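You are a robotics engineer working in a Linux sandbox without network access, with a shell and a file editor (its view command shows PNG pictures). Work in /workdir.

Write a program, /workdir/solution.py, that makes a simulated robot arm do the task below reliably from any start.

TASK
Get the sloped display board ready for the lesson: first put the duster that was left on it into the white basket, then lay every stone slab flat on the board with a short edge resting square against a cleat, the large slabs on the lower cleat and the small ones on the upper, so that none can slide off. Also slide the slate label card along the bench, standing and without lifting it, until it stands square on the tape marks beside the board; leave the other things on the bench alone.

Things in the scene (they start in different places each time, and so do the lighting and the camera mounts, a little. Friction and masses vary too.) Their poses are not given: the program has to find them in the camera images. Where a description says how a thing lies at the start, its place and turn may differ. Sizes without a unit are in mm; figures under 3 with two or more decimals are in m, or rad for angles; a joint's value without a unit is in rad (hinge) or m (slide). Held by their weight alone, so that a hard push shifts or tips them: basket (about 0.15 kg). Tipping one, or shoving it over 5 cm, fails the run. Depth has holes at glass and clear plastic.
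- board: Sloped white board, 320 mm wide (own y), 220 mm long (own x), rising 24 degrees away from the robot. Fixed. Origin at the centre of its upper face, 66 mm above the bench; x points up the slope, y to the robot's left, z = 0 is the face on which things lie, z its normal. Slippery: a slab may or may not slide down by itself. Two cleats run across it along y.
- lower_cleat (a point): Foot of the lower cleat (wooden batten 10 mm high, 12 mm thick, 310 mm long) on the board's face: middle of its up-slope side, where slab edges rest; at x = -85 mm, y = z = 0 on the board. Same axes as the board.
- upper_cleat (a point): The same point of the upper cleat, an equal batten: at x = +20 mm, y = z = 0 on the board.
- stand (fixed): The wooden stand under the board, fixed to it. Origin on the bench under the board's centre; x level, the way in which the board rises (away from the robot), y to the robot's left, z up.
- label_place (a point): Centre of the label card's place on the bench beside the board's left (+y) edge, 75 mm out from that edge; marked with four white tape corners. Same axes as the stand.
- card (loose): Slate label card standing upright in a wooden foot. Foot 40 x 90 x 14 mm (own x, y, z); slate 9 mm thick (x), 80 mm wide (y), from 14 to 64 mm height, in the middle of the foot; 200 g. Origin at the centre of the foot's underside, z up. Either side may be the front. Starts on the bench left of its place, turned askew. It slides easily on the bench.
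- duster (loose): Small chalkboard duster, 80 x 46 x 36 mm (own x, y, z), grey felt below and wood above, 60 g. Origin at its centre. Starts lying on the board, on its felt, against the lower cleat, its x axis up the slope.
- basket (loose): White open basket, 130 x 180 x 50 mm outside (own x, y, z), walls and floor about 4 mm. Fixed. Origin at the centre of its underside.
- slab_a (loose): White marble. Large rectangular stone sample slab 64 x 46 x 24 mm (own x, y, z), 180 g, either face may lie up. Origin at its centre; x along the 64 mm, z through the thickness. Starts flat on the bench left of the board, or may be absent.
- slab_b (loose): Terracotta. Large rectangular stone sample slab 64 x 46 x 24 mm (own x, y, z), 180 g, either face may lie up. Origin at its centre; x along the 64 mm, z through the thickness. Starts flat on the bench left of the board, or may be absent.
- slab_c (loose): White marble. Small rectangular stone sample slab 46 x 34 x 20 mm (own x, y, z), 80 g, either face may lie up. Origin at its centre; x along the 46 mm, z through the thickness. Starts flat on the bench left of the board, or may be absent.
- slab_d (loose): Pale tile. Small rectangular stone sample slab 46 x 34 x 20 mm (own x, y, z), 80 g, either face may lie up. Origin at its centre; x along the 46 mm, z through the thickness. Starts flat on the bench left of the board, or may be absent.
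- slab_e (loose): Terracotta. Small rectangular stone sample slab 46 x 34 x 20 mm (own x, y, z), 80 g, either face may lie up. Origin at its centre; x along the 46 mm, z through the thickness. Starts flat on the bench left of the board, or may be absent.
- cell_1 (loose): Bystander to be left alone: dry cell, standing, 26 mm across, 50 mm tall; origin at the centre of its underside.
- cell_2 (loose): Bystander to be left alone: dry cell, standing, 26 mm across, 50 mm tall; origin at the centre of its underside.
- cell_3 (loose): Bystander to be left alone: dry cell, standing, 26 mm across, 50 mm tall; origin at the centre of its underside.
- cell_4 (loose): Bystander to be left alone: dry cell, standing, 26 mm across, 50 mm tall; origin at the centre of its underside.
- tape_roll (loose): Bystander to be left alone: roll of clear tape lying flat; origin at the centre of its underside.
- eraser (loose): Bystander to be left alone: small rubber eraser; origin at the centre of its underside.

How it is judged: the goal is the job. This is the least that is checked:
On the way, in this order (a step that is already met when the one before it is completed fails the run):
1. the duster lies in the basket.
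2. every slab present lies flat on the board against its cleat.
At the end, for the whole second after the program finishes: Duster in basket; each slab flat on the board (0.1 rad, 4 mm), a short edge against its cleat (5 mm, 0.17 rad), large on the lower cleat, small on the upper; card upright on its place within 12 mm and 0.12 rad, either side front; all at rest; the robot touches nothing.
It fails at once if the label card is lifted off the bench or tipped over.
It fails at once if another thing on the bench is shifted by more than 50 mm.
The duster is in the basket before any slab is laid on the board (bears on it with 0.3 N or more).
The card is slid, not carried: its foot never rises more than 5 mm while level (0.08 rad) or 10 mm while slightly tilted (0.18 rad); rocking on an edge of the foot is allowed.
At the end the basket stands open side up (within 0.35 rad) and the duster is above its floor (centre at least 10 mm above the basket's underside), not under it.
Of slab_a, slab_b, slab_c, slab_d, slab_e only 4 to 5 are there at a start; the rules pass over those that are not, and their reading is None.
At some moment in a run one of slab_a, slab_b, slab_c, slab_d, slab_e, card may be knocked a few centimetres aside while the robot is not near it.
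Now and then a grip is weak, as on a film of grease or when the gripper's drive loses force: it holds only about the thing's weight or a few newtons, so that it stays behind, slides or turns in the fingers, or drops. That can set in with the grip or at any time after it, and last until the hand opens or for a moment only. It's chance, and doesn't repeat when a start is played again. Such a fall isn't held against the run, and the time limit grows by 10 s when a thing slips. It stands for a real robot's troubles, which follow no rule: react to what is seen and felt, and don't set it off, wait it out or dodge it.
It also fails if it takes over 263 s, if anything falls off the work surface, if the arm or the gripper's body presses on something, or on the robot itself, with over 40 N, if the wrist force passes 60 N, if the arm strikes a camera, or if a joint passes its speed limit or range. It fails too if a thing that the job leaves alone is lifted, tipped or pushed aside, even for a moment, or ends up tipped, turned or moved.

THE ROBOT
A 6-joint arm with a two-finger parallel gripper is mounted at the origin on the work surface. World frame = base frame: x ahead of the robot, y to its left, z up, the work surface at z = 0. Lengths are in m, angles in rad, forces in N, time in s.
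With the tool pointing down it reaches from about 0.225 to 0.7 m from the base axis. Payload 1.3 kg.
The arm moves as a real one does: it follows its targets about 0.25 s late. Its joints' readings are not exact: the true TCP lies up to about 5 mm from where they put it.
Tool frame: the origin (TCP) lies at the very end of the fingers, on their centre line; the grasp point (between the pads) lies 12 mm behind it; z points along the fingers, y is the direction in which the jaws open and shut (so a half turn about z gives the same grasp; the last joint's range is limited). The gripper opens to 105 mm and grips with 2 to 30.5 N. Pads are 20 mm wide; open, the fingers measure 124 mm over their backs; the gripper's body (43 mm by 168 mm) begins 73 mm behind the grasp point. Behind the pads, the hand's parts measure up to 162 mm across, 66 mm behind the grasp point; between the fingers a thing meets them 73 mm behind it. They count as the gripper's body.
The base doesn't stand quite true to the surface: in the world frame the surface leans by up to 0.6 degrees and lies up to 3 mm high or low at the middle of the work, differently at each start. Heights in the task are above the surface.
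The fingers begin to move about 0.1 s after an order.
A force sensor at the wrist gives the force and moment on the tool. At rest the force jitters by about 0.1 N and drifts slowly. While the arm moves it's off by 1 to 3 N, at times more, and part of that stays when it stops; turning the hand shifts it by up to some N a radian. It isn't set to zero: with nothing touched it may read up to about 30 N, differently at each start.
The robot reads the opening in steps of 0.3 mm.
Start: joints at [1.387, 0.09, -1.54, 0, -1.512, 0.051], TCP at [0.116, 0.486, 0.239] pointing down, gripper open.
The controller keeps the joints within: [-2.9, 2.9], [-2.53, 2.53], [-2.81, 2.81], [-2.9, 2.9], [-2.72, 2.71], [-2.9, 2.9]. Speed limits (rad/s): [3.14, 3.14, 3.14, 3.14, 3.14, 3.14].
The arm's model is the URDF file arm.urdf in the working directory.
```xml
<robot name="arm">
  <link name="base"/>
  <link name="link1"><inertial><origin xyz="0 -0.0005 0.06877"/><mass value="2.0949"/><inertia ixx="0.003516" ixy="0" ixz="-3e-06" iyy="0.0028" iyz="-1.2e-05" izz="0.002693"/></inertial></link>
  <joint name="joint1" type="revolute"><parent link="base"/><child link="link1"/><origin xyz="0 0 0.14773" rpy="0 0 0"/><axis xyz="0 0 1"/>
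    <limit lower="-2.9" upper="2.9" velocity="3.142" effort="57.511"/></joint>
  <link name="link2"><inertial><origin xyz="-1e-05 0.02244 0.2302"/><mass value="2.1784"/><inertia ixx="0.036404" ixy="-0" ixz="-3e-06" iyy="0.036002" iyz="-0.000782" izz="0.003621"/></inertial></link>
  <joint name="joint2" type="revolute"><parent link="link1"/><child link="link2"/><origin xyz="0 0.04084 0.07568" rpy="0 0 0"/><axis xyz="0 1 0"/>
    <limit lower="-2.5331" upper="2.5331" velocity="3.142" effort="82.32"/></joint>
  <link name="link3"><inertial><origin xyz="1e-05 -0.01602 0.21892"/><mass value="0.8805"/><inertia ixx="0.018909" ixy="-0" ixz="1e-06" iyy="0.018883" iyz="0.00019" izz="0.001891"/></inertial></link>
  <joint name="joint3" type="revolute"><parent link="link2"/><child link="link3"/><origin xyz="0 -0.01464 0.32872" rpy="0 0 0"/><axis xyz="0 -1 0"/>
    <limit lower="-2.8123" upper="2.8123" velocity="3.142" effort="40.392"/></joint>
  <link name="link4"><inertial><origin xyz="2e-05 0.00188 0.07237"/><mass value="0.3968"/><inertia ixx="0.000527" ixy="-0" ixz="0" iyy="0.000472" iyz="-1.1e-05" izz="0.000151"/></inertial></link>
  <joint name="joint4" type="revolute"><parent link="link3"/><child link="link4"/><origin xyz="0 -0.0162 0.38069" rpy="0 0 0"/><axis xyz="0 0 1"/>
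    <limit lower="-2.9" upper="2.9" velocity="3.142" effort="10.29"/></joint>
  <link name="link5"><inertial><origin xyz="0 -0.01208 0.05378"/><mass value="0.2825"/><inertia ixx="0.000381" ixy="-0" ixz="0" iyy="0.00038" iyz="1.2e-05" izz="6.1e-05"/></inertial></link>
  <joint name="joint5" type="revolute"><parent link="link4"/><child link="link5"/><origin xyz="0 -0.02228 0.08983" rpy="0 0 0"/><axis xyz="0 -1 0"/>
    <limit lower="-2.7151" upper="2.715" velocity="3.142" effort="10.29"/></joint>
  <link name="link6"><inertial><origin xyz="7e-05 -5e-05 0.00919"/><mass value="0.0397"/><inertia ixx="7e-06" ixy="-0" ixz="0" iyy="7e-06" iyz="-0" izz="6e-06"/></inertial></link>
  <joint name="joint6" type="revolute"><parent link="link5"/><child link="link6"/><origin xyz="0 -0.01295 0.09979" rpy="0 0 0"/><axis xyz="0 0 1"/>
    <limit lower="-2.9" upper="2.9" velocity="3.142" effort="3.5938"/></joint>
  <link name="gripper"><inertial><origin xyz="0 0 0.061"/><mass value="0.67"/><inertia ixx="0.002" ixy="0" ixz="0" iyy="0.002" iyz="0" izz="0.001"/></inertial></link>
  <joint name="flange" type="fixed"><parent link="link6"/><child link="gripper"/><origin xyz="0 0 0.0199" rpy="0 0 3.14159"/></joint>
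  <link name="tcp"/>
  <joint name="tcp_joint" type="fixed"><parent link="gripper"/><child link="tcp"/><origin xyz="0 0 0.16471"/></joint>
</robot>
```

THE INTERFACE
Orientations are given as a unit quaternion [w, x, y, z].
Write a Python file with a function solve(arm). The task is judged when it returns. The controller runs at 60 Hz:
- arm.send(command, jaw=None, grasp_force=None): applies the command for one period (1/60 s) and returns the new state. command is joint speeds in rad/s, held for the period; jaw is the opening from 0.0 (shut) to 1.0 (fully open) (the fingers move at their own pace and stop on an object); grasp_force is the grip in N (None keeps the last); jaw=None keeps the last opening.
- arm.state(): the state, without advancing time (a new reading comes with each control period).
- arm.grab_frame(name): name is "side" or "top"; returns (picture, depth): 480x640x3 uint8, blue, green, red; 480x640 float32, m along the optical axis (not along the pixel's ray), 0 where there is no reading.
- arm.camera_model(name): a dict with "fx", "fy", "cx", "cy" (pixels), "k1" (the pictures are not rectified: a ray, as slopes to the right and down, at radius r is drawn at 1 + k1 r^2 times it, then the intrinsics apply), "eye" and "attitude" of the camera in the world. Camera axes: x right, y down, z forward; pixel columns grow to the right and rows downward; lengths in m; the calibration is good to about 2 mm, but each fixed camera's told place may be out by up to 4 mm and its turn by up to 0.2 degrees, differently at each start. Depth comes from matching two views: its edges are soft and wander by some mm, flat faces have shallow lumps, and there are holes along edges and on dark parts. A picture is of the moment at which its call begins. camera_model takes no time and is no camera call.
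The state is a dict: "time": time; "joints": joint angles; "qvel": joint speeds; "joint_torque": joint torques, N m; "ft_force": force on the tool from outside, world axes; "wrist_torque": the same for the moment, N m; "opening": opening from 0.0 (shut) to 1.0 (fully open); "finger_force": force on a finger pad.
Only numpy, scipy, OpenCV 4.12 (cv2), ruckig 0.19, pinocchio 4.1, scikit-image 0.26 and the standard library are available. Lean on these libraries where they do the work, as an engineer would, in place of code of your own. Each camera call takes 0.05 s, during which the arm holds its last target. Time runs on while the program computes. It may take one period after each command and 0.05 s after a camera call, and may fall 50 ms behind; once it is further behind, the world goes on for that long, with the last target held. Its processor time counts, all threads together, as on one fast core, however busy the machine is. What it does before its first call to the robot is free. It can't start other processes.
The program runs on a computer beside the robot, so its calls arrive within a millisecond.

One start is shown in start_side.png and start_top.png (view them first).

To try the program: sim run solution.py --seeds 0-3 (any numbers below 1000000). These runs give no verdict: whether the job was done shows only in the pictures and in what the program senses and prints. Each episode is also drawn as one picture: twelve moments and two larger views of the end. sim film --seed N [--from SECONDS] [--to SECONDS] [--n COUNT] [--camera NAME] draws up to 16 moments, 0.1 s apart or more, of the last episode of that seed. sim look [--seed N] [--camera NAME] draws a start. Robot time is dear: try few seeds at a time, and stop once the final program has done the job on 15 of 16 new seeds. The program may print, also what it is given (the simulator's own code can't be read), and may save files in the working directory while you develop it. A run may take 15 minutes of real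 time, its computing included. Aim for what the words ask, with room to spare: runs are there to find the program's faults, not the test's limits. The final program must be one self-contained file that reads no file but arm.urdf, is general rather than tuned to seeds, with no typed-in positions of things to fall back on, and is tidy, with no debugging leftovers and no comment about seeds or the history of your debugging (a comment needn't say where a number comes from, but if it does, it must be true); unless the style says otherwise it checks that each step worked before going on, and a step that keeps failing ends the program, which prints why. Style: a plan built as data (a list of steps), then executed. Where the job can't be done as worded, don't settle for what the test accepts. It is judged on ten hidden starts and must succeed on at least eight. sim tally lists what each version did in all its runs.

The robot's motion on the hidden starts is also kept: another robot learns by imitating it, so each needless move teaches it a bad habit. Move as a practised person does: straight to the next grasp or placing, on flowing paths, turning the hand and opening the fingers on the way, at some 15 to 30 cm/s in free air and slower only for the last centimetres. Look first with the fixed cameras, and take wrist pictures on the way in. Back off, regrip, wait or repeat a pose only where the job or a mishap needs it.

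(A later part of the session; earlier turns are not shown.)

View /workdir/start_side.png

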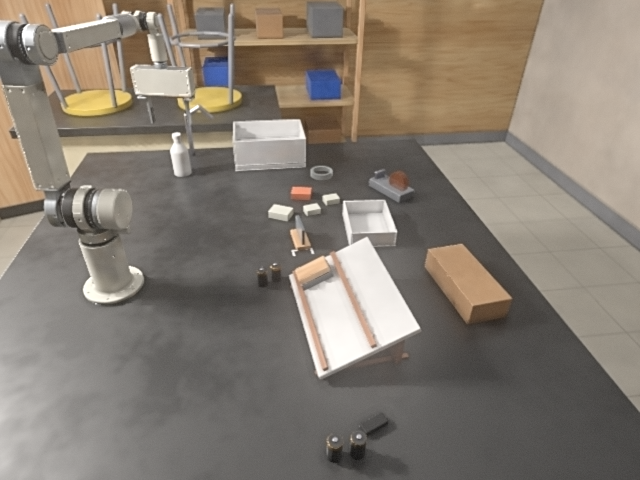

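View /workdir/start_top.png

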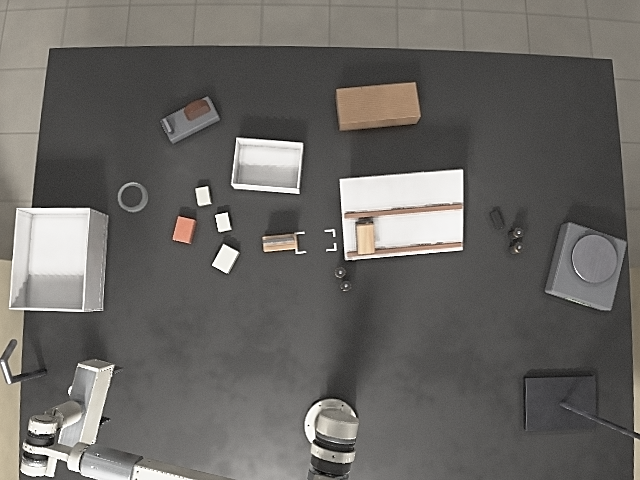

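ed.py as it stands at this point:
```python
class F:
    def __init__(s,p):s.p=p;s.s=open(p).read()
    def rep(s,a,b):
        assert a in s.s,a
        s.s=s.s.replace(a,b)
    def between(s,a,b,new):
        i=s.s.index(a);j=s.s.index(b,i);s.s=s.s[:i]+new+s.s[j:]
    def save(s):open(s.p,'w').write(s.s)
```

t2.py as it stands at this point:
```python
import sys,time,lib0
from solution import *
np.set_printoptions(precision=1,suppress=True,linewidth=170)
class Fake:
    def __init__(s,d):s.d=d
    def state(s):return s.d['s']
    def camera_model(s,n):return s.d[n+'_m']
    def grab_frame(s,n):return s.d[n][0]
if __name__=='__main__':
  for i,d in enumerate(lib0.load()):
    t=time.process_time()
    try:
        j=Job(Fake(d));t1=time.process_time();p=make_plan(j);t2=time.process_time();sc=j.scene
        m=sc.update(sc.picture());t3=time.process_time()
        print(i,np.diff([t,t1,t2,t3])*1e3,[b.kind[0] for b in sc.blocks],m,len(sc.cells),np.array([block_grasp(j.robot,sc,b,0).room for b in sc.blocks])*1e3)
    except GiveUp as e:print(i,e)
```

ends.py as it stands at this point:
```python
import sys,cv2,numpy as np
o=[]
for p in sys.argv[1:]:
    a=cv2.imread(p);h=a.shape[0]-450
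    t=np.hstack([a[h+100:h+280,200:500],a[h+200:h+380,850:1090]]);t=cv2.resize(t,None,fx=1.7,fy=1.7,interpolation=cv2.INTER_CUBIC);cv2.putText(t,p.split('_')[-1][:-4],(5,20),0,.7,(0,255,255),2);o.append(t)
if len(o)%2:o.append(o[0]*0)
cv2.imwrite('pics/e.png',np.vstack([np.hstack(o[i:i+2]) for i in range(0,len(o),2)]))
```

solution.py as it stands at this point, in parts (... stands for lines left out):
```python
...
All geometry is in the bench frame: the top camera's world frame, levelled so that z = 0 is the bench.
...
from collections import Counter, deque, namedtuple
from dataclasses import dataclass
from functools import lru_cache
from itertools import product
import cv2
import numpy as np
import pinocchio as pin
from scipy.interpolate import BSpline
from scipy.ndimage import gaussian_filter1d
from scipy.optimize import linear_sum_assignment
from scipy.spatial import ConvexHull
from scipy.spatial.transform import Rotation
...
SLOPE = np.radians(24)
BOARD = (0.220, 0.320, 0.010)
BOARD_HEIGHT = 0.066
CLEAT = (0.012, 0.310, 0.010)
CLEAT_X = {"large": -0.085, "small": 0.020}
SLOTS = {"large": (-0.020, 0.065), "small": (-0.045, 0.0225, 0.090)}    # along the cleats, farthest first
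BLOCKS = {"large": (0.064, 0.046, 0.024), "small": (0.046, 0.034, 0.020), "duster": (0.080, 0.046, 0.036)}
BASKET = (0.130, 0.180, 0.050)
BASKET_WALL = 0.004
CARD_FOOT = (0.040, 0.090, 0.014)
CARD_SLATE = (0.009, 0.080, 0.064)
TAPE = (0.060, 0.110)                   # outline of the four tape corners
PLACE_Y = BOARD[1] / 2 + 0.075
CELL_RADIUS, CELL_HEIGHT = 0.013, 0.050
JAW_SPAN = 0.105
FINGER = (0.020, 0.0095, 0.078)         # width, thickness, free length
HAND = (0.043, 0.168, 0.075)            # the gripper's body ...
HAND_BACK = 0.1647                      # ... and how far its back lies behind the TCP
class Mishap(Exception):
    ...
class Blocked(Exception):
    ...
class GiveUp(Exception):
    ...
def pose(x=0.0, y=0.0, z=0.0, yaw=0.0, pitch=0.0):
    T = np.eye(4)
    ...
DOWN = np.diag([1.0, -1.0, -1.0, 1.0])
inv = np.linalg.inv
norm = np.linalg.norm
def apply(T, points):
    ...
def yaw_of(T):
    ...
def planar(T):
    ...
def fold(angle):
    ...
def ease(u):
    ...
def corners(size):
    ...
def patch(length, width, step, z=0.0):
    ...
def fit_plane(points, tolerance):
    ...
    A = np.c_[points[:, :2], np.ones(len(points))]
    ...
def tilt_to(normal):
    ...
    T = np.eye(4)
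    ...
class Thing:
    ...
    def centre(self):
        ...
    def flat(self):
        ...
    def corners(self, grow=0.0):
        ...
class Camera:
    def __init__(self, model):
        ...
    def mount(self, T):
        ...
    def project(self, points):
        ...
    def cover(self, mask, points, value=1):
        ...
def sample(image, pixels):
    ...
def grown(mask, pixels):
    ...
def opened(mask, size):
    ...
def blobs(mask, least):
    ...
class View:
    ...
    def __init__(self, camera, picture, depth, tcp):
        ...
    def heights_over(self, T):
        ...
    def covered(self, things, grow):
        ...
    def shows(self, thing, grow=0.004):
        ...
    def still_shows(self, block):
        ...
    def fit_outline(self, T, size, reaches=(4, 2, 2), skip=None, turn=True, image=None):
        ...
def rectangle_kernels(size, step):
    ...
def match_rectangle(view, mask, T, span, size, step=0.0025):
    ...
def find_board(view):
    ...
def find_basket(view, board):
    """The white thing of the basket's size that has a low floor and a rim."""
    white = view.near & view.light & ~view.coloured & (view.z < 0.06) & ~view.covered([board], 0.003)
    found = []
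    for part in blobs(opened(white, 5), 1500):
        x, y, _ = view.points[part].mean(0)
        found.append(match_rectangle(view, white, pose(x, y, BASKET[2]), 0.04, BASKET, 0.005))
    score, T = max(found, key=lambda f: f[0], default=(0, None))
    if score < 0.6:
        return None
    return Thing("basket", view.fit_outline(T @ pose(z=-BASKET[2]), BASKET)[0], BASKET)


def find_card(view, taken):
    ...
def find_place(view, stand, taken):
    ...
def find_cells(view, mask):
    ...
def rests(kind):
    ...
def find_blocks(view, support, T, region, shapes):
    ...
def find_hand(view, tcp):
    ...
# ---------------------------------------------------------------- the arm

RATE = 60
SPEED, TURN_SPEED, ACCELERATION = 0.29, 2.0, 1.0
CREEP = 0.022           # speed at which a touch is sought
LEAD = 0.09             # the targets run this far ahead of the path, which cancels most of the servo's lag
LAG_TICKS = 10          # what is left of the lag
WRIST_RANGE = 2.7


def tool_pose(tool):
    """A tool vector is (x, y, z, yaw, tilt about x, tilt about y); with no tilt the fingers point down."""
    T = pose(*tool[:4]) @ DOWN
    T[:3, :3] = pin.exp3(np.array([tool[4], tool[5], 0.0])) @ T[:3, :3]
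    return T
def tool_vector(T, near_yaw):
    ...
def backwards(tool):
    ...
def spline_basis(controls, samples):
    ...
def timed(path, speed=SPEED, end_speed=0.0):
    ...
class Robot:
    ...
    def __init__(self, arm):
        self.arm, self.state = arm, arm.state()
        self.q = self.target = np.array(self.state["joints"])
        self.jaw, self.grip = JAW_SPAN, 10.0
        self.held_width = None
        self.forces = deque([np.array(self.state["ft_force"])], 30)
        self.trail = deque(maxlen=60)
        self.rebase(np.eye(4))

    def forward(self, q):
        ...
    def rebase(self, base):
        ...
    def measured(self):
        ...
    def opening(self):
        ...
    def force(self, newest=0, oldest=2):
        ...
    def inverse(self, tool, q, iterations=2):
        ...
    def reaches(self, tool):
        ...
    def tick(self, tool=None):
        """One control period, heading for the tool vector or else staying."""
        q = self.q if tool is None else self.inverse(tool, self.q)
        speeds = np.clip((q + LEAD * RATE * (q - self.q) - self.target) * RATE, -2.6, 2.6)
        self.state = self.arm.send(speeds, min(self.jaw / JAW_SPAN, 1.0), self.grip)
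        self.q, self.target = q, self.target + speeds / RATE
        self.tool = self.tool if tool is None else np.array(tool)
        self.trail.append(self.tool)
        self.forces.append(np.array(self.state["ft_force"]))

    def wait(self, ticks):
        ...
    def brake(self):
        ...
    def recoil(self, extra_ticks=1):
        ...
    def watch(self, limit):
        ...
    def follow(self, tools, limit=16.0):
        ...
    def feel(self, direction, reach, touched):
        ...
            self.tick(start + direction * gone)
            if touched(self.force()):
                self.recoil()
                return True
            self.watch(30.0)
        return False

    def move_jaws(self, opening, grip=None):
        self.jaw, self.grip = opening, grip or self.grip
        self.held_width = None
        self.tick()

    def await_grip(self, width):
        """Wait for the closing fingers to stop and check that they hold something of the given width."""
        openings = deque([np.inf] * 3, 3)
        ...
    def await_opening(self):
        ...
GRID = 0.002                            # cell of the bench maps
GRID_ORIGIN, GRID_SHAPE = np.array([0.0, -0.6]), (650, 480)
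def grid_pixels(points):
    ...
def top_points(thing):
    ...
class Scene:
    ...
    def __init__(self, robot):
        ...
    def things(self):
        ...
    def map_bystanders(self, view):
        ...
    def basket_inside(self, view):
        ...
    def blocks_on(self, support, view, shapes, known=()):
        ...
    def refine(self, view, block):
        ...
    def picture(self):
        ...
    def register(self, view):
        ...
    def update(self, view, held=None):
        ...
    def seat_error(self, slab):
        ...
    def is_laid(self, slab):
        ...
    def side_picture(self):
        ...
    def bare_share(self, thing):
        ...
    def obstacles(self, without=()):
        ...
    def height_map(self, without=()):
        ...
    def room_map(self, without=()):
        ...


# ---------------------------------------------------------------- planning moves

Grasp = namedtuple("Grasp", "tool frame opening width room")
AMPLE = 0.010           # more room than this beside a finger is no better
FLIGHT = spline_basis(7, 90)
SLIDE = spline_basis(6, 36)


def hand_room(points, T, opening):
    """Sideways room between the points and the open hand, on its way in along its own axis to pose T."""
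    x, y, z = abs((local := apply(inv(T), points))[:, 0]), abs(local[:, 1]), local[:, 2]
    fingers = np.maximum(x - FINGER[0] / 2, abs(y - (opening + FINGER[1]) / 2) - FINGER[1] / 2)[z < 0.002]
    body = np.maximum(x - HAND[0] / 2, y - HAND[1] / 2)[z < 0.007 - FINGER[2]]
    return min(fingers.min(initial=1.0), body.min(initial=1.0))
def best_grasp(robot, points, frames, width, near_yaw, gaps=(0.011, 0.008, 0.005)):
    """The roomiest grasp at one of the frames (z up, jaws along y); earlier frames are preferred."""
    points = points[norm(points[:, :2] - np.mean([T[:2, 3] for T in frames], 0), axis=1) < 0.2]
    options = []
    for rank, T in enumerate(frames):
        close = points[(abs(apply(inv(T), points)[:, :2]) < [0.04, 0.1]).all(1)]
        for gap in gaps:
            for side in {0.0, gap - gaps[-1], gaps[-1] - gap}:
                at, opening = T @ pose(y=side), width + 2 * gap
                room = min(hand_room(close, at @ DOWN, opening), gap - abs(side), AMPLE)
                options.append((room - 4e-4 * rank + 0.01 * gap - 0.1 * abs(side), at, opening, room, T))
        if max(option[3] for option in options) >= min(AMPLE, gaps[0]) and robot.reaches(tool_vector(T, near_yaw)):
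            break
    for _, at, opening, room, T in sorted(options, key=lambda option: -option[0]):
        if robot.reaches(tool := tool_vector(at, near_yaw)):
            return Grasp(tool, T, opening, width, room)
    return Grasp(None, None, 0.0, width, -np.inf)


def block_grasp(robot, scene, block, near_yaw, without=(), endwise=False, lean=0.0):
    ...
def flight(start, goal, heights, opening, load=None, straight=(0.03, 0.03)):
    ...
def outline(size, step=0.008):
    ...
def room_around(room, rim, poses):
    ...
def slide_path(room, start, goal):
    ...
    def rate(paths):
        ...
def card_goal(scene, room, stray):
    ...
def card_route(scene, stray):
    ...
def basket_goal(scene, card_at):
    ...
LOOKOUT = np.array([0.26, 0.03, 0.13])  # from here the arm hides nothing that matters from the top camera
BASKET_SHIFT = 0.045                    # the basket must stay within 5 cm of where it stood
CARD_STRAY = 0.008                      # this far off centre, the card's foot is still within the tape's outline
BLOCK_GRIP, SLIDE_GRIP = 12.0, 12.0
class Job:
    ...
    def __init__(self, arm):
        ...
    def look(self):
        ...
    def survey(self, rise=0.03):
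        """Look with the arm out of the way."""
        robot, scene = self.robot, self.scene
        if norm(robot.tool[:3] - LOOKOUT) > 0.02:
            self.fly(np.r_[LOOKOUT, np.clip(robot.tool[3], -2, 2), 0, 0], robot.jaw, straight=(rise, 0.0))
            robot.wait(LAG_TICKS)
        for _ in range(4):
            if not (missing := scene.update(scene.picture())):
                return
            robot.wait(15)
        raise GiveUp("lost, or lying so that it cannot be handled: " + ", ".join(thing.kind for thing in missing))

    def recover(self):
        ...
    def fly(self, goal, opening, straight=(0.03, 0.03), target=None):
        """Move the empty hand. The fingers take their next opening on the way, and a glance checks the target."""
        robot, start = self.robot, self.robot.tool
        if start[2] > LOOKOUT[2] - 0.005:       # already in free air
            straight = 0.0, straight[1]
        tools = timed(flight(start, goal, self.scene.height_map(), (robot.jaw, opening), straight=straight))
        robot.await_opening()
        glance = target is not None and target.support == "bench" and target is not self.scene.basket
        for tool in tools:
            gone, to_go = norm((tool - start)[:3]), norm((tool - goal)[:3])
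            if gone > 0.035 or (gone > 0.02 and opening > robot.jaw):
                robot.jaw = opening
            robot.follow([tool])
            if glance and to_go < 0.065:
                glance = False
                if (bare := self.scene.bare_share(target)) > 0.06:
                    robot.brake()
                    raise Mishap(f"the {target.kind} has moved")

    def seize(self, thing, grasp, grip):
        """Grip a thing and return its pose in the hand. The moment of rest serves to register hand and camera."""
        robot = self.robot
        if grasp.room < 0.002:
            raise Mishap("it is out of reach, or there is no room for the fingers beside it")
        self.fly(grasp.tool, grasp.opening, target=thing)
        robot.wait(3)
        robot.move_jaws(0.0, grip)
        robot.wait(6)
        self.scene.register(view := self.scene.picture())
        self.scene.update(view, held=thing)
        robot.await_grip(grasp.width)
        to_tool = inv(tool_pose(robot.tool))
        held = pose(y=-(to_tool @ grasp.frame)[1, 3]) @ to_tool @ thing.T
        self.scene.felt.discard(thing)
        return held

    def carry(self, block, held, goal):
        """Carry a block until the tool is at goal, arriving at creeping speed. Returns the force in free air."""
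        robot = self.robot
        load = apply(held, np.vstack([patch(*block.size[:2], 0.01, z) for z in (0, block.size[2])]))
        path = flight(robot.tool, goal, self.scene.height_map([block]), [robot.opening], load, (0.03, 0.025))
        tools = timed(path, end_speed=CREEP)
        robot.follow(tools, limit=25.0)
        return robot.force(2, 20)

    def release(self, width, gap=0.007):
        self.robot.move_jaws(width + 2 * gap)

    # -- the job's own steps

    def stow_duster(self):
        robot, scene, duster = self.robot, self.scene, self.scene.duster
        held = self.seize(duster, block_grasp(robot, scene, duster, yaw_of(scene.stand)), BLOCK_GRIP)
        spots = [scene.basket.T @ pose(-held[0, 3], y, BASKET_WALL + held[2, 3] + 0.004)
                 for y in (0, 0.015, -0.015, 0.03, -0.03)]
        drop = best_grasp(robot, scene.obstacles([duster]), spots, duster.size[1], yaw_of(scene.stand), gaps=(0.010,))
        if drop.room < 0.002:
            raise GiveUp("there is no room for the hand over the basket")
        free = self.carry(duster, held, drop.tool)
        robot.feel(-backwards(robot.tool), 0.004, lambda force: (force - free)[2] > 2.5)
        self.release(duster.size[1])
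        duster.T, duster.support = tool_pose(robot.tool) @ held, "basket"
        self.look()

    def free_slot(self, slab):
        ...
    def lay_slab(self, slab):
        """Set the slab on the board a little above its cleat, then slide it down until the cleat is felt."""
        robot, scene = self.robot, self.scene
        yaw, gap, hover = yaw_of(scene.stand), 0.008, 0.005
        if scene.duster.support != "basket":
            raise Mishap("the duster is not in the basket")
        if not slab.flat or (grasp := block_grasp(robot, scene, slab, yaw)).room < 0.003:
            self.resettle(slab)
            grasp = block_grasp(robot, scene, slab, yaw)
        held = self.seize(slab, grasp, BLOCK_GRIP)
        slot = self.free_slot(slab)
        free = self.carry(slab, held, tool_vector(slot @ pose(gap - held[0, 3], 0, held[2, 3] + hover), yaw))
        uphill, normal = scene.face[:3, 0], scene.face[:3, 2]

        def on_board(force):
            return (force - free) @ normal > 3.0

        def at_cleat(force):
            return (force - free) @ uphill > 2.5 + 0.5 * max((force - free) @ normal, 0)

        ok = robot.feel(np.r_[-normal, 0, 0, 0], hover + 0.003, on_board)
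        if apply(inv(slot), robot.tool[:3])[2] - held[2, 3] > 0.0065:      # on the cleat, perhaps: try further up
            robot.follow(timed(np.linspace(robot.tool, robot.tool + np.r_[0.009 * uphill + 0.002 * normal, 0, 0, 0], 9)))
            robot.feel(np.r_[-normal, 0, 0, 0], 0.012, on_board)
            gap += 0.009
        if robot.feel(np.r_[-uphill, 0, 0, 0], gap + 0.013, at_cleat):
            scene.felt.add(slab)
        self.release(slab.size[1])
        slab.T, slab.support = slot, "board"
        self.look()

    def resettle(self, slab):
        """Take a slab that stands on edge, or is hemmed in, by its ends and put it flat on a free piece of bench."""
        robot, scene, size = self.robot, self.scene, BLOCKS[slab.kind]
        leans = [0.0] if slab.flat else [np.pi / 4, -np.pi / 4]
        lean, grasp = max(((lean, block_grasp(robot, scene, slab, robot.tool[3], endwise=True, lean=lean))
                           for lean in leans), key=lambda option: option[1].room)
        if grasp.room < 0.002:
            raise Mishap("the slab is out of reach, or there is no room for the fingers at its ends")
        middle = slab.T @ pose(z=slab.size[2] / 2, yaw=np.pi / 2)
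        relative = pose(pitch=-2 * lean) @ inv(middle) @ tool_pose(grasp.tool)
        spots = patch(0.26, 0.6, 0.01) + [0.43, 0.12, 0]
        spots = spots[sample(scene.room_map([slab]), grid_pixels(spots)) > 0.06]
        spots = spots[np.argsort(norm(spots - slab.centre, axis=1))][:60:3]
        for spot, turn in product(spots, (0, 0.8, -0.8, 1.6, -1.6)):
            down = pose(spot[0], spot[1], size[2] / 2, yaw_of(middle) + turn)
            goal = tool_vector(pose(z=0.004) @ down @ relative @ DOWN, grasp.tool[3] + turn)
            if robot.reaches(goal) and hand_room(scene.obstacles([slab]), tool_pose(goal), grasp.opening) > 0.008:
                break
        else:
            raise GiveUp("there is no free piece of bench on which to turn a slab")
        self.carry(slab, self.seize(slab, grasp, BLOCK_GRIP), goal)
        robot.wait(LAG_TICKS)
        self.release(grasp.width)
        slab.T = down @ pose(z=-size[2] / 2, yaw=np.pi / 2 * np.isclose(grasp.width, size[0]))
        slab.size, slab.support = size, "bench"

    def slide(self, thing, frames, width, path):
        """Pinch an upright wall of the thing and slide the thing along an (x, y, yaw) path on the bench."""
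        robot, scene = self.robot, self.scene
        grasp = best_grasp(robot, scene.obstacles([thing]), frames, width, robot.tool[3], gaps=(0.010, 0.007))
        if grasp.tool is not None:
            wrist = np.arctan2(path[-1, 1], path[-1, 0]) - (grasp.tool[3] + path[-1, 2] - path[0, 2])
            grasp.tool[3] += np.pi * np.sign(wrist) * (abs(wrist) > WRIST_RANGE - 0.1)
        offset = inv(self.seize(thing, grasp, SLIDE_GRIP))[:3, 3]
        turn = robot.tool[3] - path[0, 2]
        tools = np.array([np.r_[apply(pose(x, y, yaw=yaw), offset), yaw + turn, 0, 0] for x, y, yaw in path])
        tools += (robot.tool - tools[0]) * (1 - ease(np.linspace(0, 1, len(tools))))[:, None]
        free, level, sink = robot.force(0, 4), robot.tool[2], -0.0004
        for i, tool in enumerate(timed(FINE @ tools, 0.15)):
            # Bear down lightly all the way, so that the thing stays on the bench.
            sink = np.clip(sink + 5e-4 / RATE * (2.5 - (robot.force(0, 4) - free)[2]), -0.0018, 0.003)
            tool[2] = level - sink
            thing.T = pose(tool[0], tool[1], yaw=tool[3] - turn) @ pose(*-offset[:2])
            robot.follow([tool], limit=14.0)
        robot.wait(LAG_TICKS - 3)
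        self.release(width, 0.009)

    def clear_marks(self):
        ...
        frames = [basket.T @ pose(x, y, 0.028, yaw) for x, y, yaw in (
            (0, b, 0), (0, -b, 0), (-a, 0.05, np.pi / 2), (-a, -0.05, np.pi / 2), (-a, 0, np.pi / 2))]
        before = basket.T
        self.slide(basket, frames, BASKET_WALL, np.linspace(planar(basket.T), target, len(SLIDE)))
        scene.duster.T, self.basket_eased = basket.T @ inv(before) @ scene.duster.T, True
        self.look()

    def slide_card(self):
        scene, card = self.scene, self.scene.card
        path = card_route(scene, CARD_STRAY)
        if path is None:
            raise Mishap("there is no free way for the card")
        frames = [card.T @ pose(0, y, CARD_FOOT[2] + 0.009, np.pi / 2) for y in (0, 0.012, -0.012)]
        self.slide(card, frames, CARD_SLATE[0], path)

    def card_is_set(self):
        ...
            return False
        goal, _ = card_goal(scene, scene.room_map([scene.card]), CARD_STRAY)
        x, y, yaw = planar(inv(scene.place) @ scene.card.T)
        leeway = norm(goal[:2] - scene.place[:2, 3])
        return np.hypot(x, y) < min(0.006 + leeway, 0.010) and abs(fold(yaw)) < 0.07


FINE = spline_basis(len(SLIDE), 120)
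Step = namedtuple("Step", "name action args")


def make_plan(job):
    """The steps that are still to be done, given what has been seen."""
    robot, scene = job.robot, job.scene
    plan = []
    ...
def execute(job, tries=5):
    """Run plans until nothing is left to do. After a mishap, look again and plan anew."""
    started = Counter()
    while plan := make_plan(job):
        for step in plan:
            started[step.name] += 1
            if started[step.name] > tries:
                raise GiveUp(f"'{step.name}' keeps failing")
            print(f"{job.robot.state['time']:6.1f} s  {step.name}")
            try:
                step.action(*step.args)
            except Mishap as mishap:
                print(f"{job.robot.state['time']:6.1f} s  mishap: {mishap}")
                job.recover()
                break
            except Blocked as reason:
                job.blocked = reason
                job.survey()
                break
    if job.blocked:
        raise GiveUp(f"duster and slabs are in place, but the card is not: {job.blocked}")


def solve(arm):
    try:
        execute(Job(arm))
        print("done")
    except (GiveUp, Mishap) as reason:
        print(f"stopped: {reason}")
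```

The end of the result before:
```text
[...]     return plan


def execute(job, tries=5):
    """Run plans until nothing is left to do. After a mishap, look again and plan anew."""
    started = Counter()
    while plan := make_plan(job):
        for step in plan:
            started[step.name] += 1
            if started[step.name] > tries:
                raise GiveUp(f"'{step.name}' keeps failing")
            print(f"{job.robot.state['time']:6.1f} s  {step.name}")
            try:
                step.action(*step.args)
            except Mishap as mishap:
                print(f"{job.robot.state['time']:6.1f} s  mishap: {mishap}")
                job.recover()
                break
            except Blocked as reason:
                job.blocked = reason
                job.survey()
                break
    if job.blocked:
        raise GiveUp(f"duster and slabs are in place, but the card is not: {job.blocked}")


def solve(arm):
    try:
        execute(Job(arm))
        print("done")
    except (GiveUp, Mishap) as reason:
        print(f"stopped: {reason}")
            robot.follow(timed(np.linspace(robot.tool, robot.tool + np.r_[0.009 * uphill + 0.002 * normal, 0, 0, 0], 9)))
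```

```bash
cd /workdir; python3 - <<'E'
from ed import F
f=F('solution.py')
f.rep('''    return Thing("basket", view.fit_outline(T @ pose(z=-BASKET[2]), BASKET)[0], BASKET)''','''    return Thing("basket", view.fit_outline(pose(*T[:2, 3], yaw=fold(yaw_of(T))), BASKET)[0], BASKET)''')
f.between("LOOKOUT = ","class Job",'''LOOKOUTS = ((0.245, 0.02), (0.17, -0.20))       # where the arm is out of the top camera's way
FREE_AIR = 0.13                         # the fingertips' height there
BASKET_SHIFT = 0.045                    # the basket must stay within 5 cm of where it stood
CARD_STRAY = 0.008                      # this far off centre, the card's foot is still within the tape's outline
GRIP = 12.0                             # N; a slab yields in the fingers before a touch gets hard


''')
f.rep(", BLOCK_GRIP)",")");f.rep(", SLIDE_GRIP)",")");f.rep("def seize(self, thing, grasp, grip)","def seize(self, thing, grasp)")
f.rep("robot.move_jaws(0.0, grip)","robot.move_jaws(0.0)")
f.rep("def move_jaws(self, opening, grip=None):\n        self.jaw, self.grip = opening, grip or self.grip\n        self.held_width = None","def move_jaws(self, opening):\n        self.jaw, self.held_width = opening, None")
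f.rep("        self.jaw, self.grip = JAW_SPAN, 10.0\n        self.held_width = None","        self.jaw, self.held_width = JAW_SPAN, None")
f.rep("1.0), self.grip)","1.0), GRIP)")
f.rep("GRIP = 12.0                             # N; a slab yields in the fingers before a touch gets hard\n","")
f.rep("WRIST_RANGE = 2.7\n","WRIST_RANGE = 2.7       # how far the last joint is turned at most\nGRIP = 12.0             # N; a slab yields in the fingers before a touch gets hard\n")
f.between("        if norm(robot.tool[:3] - LOOKOUT)","        raise GiveUp(\"lost",'''        for x, y in LOOKOUTS:
            if norm(robot.tool[:3] - [x, y, FREE_AIR]) > 0.02:
                yaw = np.clip(robot.tool[3], np.arctan2(y, x) - 2, np.arctan2(y, x) + 2)
                self.fly(np.array([x, y, FREE_AIR, yaw, 0, 0]), robot.jaw, straight=(rise, 0.0))
            for _ in range(3):          # a thing that has fallen may still be rolling
                robot.wait(LAG_TICKS)
                if not (missing := scene.update(view := scene.picture())):
                    break
            if not missing and all(view.shows(thing, 0.008) for thing in (scene.card, *scene.blocks)):
                break
        if missing:
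    ''')
f.rep('''raise GiveUp("lost, or lying so that it cannot be handled: " + ", ".join(thing.kind for thing in missing))''','''raise GiveUp("lost, or fallen so that it cannot be handled: " + ", ".join(t.kind for t in missing))''')
f.rep("start[2] > LOOKOUT[2] - 0.005:       # already in free air","start[2] > FREE_AIR - 0.005:")
f.rep("if (bare := self.scene.bare_share(target)) > 0.06","if self.scene.bare_share(target) > 0.06")
f.rep('''f"the {target.kind} has moved"''','''"it has been moved since the last look"''')
f.rep("        ok = robot.feel","        robot.feel")
f.rep("            robot.follow(timed(np.linspace(robot.tool, robot.tool + np.r_[0.009 * uphill + 0.002 * normal, 0, 0, 0], 9)))\n","            further_up = robot.tool + np.r_[0.009 * uphill + 0.002 * normal, 0, 0, 0]\n            robot.follow(timed(np.linspace(robot.tool, further_up, 9)))\n")
f.rep("for i, tool in enumerate(timed(FINE @ tools, 0.15))","for tool in timed(SMOOTH @ tools, 0.15)")
f.rep("FINE = spline_basis(len(SLIDE), 120)\nStep =","# ---------------------------------------------------------------- the plan\n\nStep =")
f.rep("SLIDE = spline_basis(6, 36)\n","SLIDE = spline_basis(6, 36)\nSMOOTH = spline_basis(len(SLIDE), 120)\n")
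f.rep("        tools = timed(path, end_speed=CREEP)\n        robot.follow(tools, limit=25.0)\n","        robot.follow(timed(path, end_speed=CREEP), limit=25.0)\n")
f.rep("        raise GiveUp(f\"duster and slabs are in place, but the card is not: {job.blocked}\")\n",'''        raise GiveUp(f"duster and slabs are in place, but the card is not: {job.blocked}")


def report(scene):
    """What the last picture shows."""
    gaps, _, turns = np.abs([scene.seat_error(slab) for slab in scene.blocks if slab.kind in CLEAT_X]).T
    x, y, yaw = planar(inv(scene.place) @ scene.card.T)
    print(f"done: {len(gaps)} slabs within {gaps.max() * 1e3:.1f} mm and {turns.max():.2f} rad of their cleats, "
          f"card {np.hypot(x, y) * 1e3:.1f} mm and {abs(fold(yaw)):.2f} rad from its place, "
          f"basket {norm((scene.basket.T - scene.basket_start)[:2, 3]) * 1e3:.0f} mm from where it stood")
''')
f.rep('''        execute(Job(arm))
        print("done")''','''        job = Job(arm)
        execute(job)
        report(job.scene)''')
f.rep("    def stow_duster(self):\n","    def stow_duster(self):\n        \"\"\"Take the duster and set it down on the basket's floor.\"\"\"\n")
f.rep("    def slide_card(self):\n","    def slide_card(self):\n        \"\"\"Pinch the slate just above the foot and slide the card onto its marks.\"\"\"\n")
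f.rep('''        """Take a slab that stands on edge''','''        """Take a slab that stands on edge''')
f.rep("        middle = slab.T @ pose(z=slab.size[2] / 2, yaw=np.pi / 2)\n","        # The hand leans one way to take the slab and the other way to put it down, which turns it over.\n        middle = slab.T @ pose(z=slab.size[2] / 2, yaw=np.pi / 2)\n")
f.rep("        if grasp.tool is not None:\n","        if grasp.tool is not None:      # take the half turn that keeps the wrist in range to the end\n")
f.rep('''    """The roomiest grasp at one of the frames (z up, jaws along y); earlier frames are preferred."""''','''    """The roomiest grasp at one of the frames (z up, jaws along y); earlier frames are preferred.

    gaps are the clearances to try between each finger and the thing. Out of reach gives a room of minus infinity.
    """''')
f.save()
E
python3 -c "import ast;ast.parse(open('/workdir/solution.py').read())"; awk 'length>120' solution.py; grep -n -i -E "seed|dbg|todo" solution.py; sed -n '/def survey/,/def recover/p' solution.py; export OMP_NUM_THREADS=1; python3 t2.py | grep -vc "\[\]"; sim run solution.py --seeds 200-203 | grep -v -E " s  (lay|put|make|slide|look)"; python3 ends.py $(ls -t pics/film_* | head -4)
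```

View /workdir/pics/e.png

```text
314:    seed = next(blobs(opened(sloped, 5), 500), None)
315:    if seed is None:
317:    face = seed
    def survey(self, rise=0.03):
        """Look with the arm out of the way."""
        robot, scene = self.robot, self.scene
        for x, y in LOOKOUTS:
            if norm(robot.tool[:3] - [x, y, FREE_AIR]) > 0.02:
                yaw = np.clip(robot.tool[3], np.arctan2(y, x) - 2, np.arctan2(y, x) + 2)
                self.fly(np.array([x, y, FREE_AIR, yaw, 0, 0]), robot.jaw, straight=(rise, 0.0))
            for _ in range(3):          # a thing that has fallen may still be rolling
                robot.wait(LAG_TICKS)
                if not (missing := scene.update(view := scene.picture())):
                    break
            if not missing and all(view.shows(thing, 0.008) for thing in (scene.card, *scene.blocks)):
                break
        if missing:
            raise GiveUp("lost, or fallen so that it cannot be handled: " + ", ".join(t.kind for t in missing))

    def recover(self):
0
seed 200: ran (49.23 s, 0.21 s of it while the program computed)
  peaks (forces smoothed over 0.04 s; joint_speed as a share of its limit): {'wrist_N': 15.5, 'joint_speed': 0.48}
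  printed:
    done: 5 slabs within 0.9 mm and 0.01 rad of their cleats, card 5.7 mm and 0.02 rad from its place, basket 0 mm from where it stood
seed 201: ran (40.42 s, 0.2 s of it while the program computed)
  peaks (forces smoothed over 0.04 s; joint_speed as a share of its limit): {'wrist_N': 15.26, 'joint_speed': 0.54}
  printed:
    done: 4 slabs within 3.3 mm and 0.04 rad of their cleats, card 0.4 mm and 0.00 rad from its place, basket 0 mm from where it stood
seed 202: ran (42.27 s, 0.2 s of it while the program computed)
  peaks (forces smoothed over 0.04 s; joint_speed as a share of its limit): {'wrist_N': 11.05, 'joint_speed': 0.35}
  printed:
    done: 4 slabs within 2.8 mm and 0.02 rad of their cleats, card 3.0 mm and 0.01 rad from its place, basket 0 mm from where it stood
seed 203: ran (51.63 s, 0.27 s of it while the program computed)
  peaks (forces smoothed over 0.04 s; joint_speed as a share of its limit): {'wrist_N': 12.75, 'joint_speed': 0.34}
  printed:
    easing the basket 12 mm aside, off the tape marks
    done: 5 slabs within 0.3 mm and 0.03 rad of their cleats, card 0.6 mm and 0.01 rad from its place, basket 11 mm from where it stood
seed 200 drawn, picture: /workdir/pics/film_75_200.png
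seed 201 drawn, picture: /workdir/pics/film_75_201.png
seed 202 drawn, picture: /workdir/pics/film_75_202.png
seed 203 drawn, picture: /workdir/pics/film_75_203.png
4 run
```

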